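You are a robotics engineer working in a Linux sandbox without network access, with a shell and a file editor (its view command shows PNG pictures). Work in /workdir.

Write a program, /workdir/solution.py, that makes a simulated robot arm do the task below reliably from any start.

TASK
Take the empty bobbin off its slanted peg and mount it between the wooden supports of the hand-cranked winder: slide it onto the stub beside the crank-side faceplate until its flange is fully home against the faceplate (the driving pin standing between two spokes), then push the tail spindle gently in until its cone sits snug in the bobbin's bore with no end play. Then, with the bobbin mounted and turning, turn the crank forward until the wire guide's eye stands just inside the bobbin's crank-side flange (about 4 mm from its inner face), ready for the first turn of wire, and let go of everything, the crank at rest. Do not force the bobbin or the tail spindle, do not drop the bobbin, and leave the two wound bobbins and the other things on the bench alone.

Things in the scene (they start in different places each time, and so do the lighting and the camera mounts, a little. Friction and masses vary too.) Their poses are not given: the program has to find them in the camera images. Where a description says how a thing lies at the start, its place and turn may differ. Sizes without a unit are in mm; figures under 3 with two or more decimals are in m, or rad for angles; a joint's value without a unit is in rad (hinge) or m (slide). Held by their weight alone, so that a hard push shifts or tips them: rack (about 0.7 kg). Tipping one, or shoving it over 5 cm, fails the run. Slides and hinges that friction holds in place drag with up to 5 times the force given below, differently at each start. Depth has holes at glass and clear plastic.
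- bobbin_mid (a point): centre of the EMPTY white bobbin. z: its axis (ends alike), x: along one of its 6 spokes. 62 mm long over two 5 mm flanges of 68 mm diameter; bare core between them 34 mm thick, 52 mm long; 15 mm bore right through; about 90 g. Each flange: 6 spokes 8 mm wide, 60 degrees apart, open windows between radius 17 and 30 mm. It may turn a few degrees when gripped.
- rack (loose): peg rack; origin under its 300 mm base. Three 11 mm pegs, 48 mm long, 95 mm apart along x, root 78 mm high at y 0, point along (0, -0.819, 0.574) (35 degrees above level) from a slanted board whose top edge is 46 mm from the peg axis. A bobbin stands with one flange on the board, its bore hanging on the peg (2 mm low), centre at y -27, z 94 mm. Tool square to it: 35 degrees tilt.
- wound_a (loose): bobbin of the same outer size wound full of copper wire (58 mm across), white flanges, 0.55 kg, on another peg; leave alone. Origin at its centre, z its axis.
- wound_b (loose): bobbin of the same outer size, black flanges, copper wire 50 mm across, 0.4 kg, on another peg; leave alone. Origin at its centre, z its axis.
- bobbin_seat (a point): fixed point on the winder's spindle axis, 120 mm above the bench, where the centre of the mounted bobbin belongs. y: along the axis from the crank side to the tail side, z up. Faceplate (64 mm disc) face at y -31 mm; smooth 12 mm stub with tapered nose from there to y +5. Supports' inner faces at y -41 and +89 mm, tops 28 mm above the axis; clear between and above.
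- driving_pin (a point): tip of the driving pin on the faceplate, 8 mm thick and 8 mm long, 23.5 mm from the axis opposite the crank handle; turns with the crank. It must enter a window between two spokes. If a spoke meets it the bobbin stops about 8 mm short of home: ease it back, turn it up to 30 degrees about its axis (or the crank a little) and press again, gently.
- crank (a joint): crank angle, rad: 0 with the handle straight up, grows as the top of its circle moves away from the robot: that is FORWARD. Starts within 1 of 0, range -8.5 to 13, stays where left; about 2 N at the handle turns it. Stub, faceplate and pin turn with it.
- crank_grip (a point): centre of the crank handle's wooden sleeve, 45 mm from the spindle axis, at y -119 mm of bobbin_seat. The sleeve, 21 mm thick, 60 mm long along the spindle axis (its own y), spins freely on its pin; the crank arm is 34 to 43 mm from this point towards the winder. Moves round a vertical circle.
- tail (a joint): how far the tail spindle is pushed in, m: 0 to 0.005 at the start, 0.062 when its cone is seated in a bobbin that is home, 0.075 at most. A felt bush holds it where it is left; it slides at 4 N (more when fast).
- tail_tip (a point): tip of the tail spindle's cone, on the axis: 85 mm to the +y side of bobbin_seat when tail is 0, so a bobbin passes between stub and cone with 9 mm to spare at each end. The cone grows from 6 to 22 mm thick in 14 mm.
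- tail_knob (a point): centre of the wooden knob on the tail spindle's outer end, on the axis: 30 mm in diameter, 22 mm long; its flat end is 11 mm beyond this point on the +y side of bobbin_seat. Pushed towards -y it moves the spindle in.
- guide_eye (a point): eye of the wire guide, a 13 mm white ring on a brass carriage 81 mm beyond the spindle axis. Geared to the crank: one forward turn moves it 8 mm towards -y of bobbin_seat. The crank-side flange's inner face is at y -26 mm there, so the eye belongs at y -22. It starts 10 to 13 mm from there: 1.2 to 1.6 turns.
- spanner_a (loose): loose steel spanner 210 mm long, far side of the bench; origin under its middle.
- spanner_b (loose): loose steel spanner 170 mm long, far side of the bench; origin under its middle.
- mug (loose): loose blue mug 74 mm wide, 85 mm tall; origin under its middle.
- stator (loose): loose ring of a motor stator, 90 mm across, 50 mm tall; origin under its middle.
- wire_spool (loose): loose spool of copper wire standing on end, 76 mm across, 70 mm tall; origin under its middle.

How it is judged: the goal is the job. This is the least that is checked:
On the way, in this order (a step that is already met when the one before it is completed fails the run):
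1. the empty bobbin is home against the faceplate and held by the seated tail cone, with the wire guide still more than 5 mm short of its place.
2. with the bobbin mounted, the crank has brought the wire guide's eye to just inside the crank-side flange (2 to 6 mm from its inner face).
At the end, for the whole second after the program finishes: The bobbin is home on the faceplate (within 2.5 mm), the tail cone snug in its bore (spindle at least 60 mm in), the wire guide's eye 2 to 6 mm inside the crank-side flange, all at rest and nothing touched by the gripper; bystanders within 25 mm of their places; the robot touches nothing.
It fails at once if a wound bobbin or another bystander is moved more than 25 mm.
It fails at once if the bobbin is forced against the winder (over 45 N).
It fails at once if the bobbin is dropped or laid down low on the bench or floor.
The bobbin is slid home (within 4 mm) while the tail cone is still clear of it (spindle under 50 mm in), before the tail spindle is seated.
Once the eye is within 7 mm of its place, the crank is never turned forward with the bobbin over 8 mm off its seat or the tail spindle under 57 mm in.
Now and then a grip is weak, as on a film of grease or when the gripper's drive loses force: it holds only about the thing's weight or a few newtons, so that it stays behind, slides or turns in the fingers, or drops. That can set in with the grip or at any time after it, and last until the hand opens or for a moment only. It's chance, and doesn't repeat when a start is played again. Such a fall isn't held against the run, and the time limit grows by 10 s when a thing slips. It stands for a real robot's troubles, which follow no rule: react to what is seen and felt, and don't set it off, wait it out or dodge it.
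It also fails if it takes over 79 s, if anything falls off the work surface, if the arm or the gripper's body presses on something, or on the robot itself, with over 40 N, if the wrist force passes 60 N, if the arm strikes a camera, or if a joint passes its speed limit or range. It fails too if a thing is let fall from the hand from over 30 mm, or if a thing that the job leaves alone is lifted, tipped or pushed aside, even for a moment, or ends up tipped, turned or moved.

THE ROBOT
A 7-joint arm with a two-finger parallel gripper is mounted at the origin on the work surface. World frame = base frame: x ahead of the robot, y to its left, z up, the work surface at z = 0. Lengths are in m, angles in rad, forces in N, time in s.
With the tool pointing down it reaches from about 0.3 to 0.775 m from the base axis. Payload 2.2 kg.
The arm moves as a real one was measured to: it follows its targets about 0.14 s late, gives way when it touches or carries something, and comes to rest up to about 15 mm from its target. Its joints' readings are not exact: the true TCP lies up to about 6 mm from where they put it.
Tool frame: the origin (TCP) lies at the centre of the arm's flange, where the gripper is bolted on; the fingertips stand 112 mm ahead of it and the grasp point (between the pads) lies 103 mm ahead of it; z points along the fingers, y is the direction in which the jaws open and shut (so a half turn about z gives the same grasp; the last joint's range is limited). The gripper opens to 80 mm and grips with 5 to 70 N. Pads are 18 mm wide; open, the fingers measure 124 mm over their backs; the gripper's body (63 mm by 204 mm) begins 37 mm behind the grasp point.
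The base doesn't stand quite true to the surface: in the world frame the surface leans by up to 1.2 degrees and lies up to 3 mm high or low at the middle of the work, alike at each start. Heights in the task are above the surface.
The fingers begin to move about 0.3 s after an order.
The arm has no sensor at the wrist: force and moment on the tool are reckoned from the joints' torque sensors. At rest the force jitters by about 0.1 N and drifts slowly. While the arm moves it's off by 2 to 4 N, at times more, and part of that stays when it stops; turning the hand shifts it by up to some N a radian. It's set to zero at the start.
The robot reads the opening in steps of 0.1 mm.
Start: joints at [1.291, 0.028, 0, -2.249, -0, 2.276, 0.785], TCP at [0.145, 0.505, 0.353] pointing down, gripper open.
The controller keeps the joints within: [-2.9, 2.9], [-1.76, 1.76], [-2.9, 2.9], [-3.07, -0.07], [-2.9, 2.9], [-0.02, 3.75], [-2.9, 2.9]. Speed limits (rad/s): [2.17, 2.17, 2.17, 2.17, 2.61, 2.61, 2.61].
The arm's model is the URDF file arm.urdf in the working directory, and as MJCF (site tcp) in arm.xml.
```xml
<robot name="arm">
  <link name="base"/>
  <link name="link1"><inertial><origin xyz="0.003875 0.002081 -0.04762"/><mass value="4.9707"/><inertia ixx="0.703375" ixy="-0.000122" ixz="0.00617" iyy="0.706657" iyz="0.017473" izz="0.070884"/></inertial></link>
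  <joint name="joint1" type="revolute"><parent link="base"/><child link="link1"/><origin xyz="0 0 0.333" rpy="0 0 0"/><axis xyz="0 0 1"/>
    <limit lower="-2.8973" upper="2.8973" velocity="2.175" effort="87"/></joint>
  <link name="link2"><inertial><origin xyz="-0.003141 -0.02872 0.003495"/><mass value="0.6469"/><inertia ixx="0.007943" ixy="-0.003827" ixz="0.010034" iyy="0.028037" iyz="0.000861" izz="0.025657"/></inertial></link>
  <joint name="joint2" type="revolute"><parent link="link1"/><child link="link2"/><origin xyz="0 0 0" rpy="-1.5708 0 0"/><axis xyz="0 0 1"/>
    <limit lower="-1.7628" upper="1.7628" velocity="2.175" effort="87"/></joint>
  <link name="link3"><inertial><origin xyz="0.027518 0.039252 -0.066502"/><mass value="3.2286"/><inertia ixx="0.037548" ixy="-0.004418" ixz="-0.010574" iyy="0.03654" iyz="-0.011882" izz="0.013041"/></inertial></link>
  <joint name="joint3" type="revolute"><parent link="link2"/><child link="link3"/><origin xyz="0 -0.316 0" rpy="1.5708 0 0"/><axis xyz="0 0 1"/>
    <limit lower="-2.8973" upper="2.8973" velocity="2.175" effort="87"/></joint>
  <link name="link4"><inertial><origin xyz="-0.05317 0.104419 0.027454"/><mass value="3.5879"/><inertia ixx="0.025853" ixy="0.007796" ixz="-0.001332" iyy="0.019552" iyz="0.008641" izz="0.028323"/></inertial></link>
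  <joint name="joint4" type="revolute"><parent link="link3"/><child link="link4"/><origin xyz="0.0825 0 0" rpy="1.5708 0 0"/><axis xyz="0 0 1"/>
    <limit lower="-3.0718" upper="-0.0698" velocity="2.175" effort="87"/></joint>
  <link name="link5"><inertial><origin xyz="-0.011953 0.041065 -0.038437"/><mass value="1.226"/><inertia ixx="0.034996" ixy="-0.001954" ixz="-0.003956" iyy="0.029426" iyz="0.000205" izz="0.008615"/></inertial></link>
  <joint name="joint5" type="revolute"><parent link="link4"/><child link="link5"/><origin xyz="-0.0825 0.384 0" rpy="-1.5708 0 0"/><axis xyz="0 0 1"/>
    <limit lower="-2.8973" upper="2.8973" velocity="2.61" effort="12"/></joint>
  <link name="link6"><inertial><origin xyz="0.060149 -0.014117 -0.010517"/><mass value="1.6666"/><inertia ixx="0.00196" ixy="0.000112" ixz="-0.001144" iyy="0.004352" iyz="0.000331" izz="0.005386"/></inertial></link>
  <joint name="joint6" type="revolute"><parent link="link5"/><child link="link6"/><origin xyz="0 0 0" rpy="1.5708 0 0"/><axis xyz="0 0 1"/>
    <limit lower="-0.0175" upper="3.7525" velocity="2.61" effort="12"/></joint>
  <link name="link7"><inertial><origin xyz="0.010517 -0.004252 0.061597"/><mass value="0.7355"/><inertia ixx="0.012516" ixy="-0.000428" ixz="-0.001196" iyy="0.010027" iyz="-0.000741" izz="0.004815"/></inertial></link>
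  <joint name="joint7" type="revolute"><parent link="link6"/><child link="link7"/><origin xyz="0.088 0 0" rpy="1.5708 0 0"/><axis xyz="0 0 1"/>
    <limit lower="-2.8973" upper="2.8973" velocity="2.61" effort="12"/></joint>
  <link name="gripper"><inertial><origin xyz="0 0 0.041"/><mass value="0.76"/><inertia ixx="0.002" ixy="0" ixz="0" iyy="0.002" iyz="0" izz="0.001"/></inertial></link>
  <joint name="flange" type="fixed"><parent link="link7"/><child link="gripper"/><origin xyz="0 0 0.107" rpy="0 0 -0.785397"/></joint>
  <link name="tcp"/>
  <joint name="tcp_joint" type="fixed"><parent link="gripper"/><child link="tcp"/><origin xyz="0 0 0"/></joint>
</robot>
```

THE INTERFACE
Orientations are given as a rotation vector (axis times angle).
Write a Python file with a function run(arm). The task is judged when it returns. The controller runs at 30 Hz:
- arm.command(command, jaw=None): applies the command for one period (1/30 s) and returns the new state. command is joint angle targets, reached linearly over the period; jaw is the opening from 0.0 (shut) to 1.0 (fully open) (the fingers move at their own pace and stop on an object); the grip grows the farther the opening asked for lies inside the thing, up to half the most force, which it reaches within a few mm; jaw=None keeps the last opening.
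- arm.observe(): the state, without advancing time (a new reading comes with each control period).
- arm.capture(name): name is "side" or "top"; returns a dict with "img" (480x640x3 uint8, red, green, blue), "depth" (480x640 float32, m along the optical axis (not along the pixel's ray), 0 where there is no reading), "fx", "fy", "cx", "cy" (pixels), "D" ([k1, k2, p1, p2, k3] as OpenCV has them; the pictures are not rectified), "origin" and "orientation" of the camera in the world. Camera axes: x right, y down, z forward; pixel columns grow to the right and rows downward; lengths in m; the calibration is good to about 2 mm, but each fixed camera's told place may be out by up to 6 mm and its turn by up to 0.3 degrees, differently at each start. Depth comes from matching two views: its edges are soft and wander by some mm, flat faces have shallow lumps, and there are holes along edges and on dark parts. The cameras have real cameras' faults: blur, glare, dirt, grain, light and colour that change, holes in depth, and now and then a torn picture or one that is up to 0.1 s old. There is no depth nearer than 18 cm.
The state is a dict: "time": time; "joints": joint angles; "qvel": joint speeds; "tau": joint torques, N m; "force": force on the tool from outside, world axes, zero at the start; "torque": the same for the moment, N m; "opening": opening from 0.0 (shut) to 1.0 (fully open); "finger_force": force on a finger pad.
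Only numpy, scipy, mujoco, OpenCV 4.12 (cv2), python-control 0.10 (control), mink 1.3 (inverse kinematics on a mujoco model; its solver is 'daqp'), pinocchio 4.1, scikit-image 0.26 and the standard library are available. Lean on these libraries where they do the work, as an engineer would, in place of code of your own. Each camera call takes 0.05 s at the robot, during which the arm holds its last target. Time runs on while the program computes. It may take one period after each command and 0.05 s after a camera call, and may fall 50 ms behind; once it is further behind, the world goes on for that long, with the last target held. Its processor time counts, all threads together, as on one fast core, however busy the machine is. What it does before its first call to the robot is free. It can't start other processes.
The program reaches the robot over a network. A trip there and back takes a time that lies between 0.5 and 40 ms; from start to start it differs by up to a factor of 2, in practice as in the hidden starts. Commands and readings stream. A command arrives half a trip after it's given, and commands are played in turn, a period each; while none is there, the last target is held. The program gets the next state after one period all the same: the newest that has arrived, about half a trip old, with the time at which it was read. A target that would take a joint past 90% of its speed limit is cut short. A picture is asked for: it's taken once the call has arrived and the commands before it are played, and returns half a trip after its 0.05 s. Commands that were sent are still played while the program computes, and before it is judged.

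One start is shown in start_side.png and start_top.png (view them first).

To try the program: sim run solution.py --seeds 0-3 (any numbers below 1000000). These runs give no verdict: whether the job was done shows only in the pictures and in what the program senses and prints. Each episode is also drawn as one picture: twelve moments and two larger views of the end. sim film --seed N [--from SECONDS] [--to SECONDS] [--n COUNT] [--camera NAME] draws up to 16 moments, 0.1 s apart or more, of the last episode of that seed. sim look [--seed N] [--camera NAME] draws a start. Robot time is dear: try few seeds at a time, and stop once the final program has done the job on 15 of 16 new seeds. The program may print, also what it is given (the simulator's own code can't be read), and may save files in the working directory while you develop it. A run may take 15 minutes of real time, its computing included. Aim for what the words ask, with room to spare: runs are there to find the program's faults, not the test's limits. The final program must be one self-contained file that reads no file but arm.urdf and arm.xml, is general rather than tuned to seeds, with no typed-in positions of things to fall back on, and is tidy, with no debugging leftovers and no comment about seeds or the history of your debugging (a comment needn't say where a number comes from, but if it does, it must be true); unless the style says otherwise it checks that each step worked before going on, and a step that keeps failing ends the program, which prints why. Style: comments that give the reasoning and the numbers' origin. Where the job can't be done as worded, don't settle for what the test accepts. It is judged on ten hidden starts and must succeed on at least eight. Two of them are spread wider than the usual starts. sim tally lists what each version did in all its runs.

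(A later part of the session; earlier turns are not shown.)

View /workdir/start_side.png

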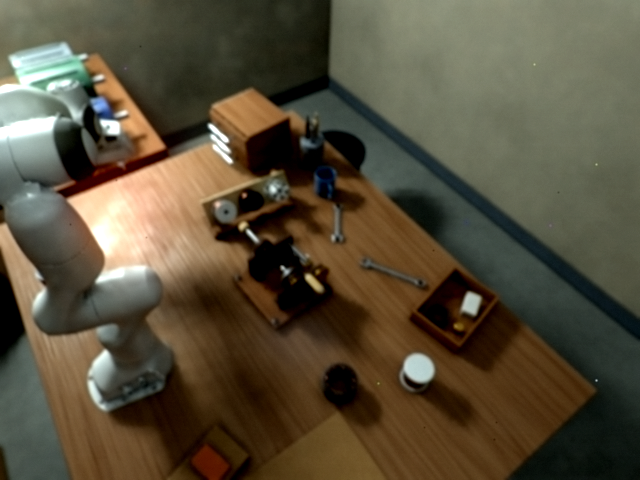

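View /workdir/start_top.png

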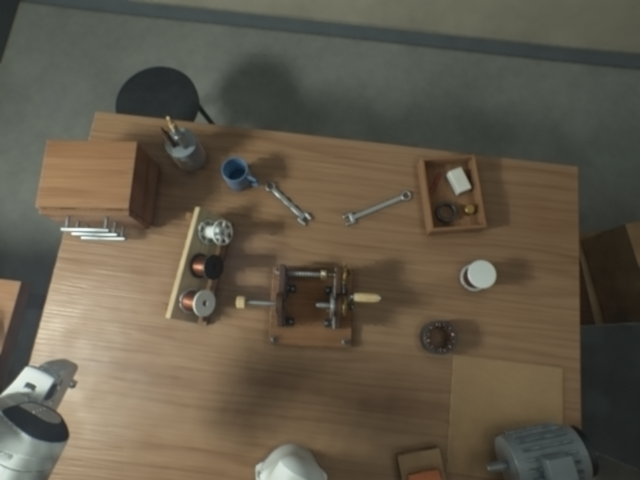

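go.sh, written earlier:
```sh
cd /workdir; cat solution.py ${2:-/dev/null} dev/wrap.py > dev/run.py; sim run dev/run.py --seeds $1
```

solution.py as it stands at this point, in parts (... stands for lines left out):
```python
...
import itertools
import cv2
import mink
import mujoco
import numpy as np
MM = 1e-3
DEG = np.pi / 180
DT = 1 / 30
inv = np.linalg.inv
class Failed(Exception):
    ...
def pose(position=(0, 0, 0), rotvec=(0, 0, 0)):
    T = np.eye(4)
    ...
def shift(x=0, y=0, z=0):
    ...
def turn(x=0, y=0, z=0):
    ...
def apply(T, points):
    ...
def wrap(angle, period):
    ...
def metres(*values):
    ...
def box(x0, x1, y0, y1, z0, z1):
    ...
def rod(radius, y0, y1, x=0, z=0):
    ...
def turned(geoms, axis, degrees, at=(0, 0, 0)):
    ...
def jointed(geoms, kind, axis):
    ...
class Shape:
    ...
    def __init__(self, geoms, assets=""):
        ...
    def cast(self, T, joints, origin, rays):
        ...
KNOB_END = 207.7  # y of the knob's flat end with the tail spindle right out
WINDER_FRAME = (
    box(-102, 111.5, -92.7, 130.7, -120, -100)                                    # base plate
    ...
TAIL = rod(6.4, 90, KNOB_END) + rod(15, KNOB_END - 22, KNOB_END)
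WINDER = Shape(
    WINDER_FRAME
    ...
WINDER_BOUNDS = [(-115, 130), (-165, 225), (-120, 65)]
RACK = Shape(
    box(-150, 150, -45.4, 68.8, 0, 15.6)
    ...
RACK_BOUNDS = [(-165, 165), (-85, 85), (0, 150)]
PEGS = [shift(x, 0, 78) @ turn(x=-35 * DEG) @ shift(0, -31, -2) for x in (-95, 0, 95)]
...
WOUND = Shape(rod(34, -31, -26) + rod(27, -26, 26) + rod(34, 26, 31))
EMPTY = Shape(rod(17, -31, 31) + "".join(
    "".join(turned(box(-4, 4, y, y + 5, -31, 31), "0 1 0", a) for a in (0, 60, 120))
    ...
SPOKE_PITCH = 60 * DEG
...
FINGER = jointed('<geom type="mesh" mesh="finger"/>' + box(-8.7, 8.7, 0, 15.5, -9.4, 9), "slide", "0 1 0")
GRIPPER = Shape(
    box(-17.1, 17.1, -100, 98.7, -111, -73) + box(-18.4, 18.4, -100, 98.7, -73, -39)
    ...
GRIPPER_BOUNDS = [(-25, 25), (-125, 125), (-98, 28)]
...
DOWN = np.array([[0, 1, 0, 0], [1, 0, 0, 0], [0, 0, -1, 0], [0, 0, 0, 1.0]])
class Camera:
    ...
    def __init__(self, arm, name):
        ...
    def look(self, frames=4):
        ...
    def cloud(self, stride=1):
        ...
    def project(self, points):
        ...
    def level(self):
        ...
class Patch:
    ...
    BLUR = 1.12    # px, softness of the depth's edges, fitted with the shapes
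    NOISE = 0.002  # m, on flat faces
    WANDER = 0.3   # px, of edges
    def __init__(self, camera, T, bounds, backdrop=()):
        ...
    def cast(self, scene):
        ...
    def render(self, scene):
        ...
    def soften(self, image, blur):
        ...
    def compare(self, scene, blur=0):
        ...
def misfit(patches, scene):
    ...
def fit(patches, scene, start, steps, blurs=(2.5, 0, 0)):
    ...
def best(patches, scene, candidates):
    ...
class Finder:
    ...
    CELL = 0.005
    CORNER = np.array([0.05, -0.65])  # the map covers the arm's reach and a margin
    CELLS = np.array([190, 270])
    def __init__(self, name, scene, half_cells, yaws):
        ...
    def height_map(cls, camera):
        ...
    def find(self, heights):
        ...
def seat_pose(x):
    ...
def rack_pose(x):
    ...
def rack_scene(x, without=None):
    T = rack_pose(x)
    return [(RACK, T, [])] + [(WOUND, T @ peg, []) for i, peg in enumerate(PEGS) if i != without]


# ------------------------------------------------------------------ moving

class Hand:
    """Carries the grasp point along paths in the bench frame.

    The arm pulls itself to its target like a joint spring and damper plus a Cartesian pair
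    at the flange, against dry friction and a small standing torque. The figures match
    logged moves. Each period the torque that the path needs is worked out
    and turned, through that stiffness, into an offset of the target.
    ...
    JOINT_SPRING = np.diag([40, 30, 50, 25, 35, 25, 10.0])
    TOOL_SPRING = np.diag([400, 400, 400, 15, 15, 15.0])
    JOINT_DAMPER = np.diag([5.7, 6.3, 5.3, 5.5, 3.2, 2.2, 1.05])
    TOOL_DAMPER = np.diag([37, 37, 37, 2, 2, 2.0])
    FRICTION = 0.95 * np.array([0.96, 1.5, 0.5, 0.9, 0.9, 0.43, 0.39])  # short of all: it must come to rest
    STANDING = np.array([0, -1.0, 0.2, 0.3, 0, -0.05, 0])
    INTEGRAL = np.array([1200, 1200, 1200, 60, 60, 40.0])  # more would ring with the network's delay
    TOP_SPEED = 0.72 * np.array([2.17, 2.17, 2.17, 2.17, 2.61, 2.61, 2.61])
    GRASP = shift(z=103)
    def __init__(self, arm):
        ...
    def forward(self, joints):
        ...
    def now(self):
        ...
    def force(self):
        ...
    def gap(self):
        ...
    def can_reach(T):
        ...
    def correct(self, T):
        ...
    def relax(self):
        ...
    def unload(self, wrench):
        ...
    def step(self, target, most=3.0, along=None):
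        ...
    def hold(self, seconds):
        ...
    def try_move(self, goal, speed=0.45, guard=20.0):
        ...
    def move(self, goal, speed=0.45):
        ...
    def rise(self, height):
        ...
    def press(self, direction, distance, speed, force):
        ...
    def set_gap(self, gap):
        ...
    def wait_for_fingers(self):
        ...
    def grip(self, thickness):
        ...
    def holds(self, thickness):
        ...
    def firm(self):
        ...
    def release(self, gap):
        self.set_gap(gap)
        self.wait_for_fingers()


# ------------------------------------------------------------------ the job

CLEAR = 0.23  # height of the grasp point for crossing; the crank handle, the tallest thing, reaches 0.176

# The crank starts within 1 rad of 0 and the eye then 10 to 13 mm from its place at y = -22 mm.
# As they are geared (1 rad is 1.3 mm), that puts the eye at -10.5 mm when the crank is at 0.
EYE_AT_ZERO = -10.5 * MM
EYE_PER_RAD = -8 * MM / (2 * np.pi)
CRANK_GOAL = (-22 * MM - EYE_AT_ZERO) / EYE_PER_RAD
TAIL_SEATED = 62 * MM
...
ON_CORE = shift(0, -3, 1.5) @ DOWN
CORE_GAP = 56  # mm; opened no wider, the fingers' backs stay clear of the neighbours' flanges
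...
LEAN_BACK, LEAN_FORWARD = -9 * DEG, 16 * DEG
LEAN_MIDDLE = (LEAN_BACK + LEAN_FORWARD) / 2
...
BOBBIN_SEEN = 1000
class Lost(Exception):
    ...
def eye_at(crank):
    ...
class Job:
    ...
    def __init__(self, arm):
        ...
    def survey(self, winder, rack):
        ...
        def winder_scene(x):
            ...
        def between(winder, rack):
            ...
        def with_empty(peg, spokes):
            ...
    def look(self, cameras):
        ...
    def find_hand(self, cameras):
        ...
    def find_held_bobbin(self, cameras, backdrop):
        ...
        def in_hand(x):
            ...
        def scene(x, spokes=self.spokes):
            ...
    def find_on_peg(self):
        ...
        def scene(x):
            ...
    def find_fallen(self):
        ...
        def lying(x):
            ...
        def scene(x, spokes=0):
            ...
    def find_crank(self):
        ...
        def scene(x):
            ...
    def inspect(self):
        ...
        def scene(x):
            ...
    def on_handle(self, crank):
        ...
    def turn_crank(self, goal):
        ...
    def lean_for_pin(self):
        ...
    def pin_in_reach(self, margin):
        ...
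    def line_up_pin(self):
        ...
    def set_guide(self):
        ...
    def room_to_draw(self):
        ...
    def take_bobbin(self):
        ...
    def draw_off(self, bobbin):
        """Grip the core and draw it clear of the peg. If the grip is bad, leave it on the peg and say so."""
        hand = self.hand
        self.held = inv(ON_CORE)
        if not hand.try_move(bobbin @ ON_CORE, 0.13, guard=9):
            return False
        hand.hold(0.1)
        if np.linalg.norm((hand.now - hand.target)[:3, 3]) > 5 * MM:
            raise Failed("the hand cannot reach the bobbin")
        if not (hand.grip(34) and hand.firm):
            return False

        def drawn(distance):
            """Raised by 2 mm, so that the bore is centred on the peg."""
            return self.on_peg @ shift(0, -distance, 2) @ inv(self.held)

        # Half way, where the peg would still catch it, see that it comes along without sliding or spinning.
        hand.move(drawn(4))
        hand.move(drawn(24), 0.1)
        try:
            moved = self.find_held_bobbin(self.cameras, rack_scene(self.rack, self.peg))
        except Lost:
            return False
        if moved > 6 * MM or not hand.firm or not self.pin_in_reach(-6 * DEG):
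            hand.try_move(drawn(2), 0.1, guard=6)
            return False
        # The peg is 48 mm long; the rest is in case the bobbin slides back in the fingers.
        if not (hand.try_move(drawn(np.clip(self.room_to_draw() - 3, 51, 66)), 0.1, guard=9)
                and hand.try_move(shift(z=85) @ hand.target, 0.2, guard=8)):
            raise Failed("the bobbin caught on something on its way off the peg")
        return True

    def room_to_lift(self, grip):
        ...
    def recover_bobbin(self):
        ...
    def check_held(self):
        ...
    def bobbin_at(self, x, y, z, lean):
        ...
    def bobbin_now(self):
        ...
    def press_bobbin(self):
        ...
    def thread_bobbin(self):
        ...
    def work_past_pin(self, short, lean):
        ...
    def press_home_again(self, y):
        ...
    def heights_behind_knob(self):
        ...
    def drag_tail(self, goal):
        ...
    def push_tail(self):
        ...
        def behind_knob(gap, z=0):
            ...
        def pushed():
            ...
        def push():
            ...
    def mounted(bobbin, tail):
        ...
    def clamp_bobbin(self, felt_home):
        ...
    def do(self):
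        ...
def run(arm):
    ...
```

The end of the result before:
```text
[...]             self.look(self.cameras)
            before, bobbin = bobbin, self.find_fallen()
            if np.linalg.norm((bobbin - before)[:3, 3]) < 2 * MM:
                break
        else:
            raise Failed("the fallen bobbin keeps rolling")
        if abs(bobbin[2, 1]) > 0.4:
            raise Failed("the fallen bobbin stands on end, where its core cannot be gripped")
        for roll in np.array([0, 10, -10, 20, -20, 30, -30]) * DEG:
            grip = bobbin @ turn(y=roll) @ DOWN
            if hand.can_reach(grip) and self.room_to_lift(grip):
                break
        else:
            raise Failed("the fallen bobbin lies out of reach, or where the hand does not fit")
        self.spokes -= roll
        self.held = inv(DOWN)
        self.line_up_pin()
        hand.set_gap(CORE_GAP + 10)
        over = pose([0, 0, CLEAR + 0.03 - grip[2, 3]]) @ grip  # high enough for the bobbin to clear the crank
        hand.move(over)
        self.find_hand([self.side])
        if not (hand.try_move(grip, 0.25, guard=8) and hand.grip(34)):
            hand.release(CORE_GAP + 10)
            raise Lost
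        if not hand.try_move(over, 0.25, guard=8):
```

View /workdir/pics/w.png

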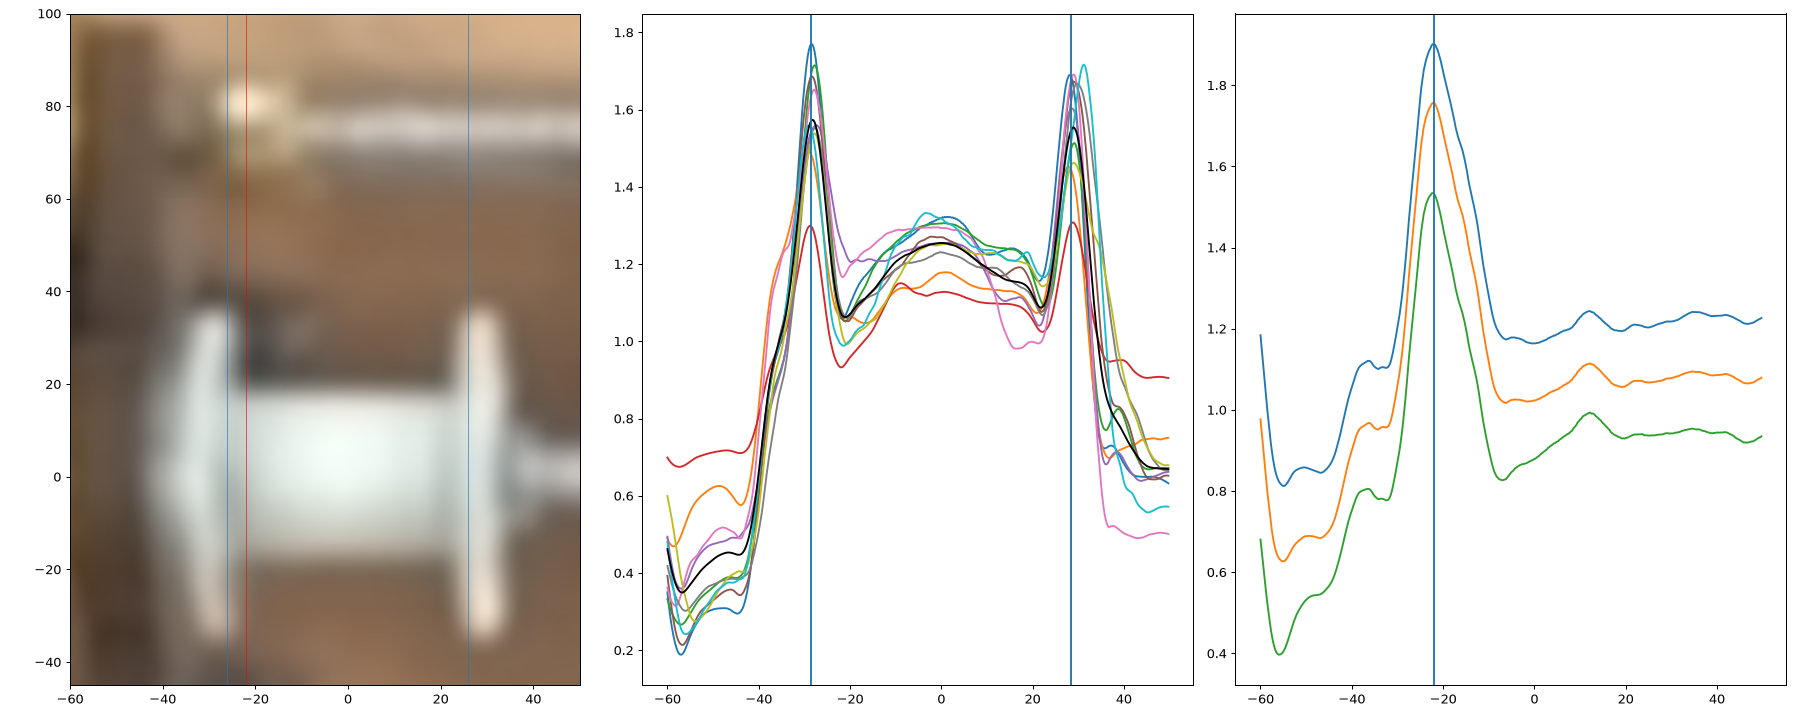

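```bash
cd /workdir; python - <<'E'
exec(open('dev/ed.py').read())
rep("moved > 6 * MM","moved > 7 * MM")
rep('''at the flange, against dry friction and a small standing torque. The figures match
    logged moves. Each period the torque that the path needs is worked out
    and turned, through that stiffness, into an offset of the target.''','''at the flange, against dry friction and a small standing torque; the figures match
    logged moves. Each period the torque that the path needs is worked out and turned,
    through that stiffness, into an offset of the target.''')
rep("the crank handle, the tallest thing, reaches 0.176","the crank handle, tallest on the way, reaches 0.176")
save()
E
sim run solution.py --seeds 100-107
```

```text
seed 100: ran (45.92 s, 2.2 s of it while the program computed)
  peaks (forces smoothed over 0.04 s; joint_speed as a share of its limit): {'wrist_N': 17.34, 'joint_speed': 0.72}
  printed:
    Done. Bobbin seen 0.7 mm off its seat, tail spindle 63.4 mm in; eye 3.9 mm inside the flange by the crank's angle, 4.6 mm by sight.
seed 101: ran (53.25 s, 1.73 s of it while the program computed)
  peaks (forces smoothed over 0.04 s; joint_speed as a share of its limit): {'wrist_N': 14.37, 'joint_speed': 0.61}
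  printed:
    Done. Bobbin seen 0.8 mm off its seat, tail spindle 63.2 mm in; eye 4.0 mm inside the flange by the crank's angle, 4.0 mm by sight.
seed 102: ran (53.9 s, 2.02 s of it while the program computed)
  peaks (forces smoothed over 0.04 s; joint_speed as a share of its limit): {'wrist_N': 12.16, 'joint_speed': 0.51}
  printed:
    Done. Bobbin seen 0.0 mm off its seat, tail spindle 60.8 mm in; eye 4.0 mm inside the flange by the crank's angle, 3.8 mm by sight.
seed 103: ran (55.48 s, 1.58 s of it while the program computed)
  peaks (forces smoothed over 0.04 s; joint_speed as a share of its limit): {'wrist_N': 21.07, 'joint_speed': 0.54}
  printed:
    Done. Bobbin seen -0.0 mm off its seat, tail spindle 62.8 mm in; eye 4.0 mm inside the flange by the crank's angle, 2.8 mm by sight.
seed 104: ran (56.23 s, 2.09 s of it while the program computed)
  peaks (forces smoothed over 0.04 s; joint_speed as a share of its limit): {'wrist_N': 20.13, 'joint_speed': 0.57}
  printed:
    Done. Bobbin seen 0.7 mm off its seat, tail spindle 62.4 mm in; eye 4.0 mm inside the flange by the crank's angle, 3.8 mm by sight.
seed 105: ran (18.43 s, 1.25 s of it while the program computed)
  peaks (forces smoothed over 0.04 s; joint_speed as a share of its limit): {'wrist_N': 22.14, 'joint_speed': 0.64}
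  printed:
    Stopped: the bobbin caught on something on its way off the peg
seed 106: ran (54.51 s, 2.1 s of it while the program computed)
  peaks (forces smoothed over 0.04 s; joint_speed as a share of its limit): {'wrist_N': 19.74, 'joint_speed': 0.57}
  printed:
    Done. Bobbin seen 0.8 mm off its seat, tail spindle 62.9 mm in; eye 3.9 mm inside the flange by the crank's angle, 2.9 mm by sight.
seed 107: ran (55.16 s, 2.01 s of it while the program computed)
  peaks (forces smoothed over 0.04 s; joint_speed as a share of its limit): {'wrist_N': 15.53, 'joint_speed': 0.58}
  printed:
    Done. Bobbin seen 0.7 mm off its seat, tail spindle 62.5 mm in; eye 4.0 mm inside the flange by the crank's angle, 3.9 mm by sight.
seed 100 drawn, picture: /workdir/pics/film_47_100.png
seed 101 drawn, picture: /workdir/pics/film_47_101.png
seed 102 drawn, picture: /workdir/pics/film_47_102.png
seed 103 drawn, picture: /workdir/pics/film_47_103.png
seed 104 drawn, picture: /workdir/pics/film_47_104.png
seed 105 drawn, picture: /workdir/pics/film_47_105.png
seed 106 drawn, picture: /workdir/pics/film_47_106.png
seed 107 drawn, picture: /workdir/pics/film_47_107.png
8 run
```

View /workdir/pics/film_47_105.png

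```bash
cd /workdir; cat > dev/f_show.py <<'E'

_d=Job.draw_off
def _dd(self,b):
    print('room',self.room_to_draw(),'peg',self.peg,'tail',self.tail,'knob end in peg frame',apply(inv(self.on_peg)@self.seat,np.array([0,KNOB_END*MM-self.tail,0]))/MM,'rel yaw',np.degrees(self.rack[2]-np.arctan2(self.seat[1,0],self.seat[0,0])));return _d(self,b)
Job.draw_off=_dd
E
bash dev/go.sh 105 dev/f_show.py
```

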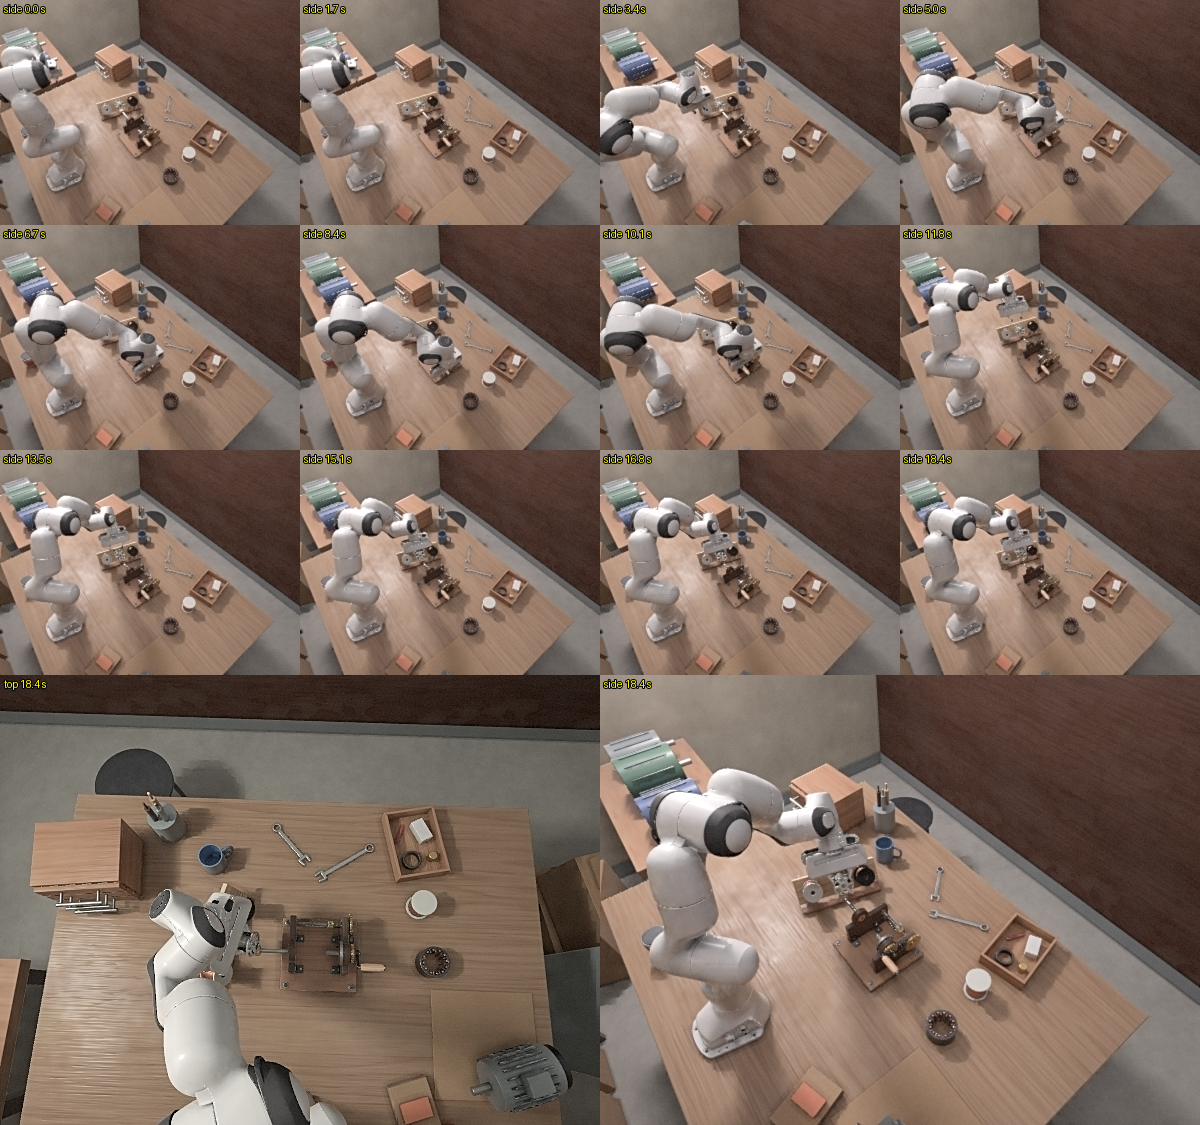

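```text
seed 105: ran (17.74 s, 0.86 s of it while the program computed)
  peaks (forces smoothed over 0.04 s; joint_speed as a share of its limit): {'wrist_N': 13.87, 'joint_speed': 0.64}
  printed:
    room 32.75523653109358 peg 1 tail 0.0011956582314022386 knob end in peg frame [-10.6945446  -72.92124485 -19.4939063 ] rel yaw -15.60579659987248
    Stopped: the bobbin caught on something on its way off the peg
    log 310475 end 16.425
seed 105 drawn, picture: /workdir/pics/film_48_105.png
1 run
```

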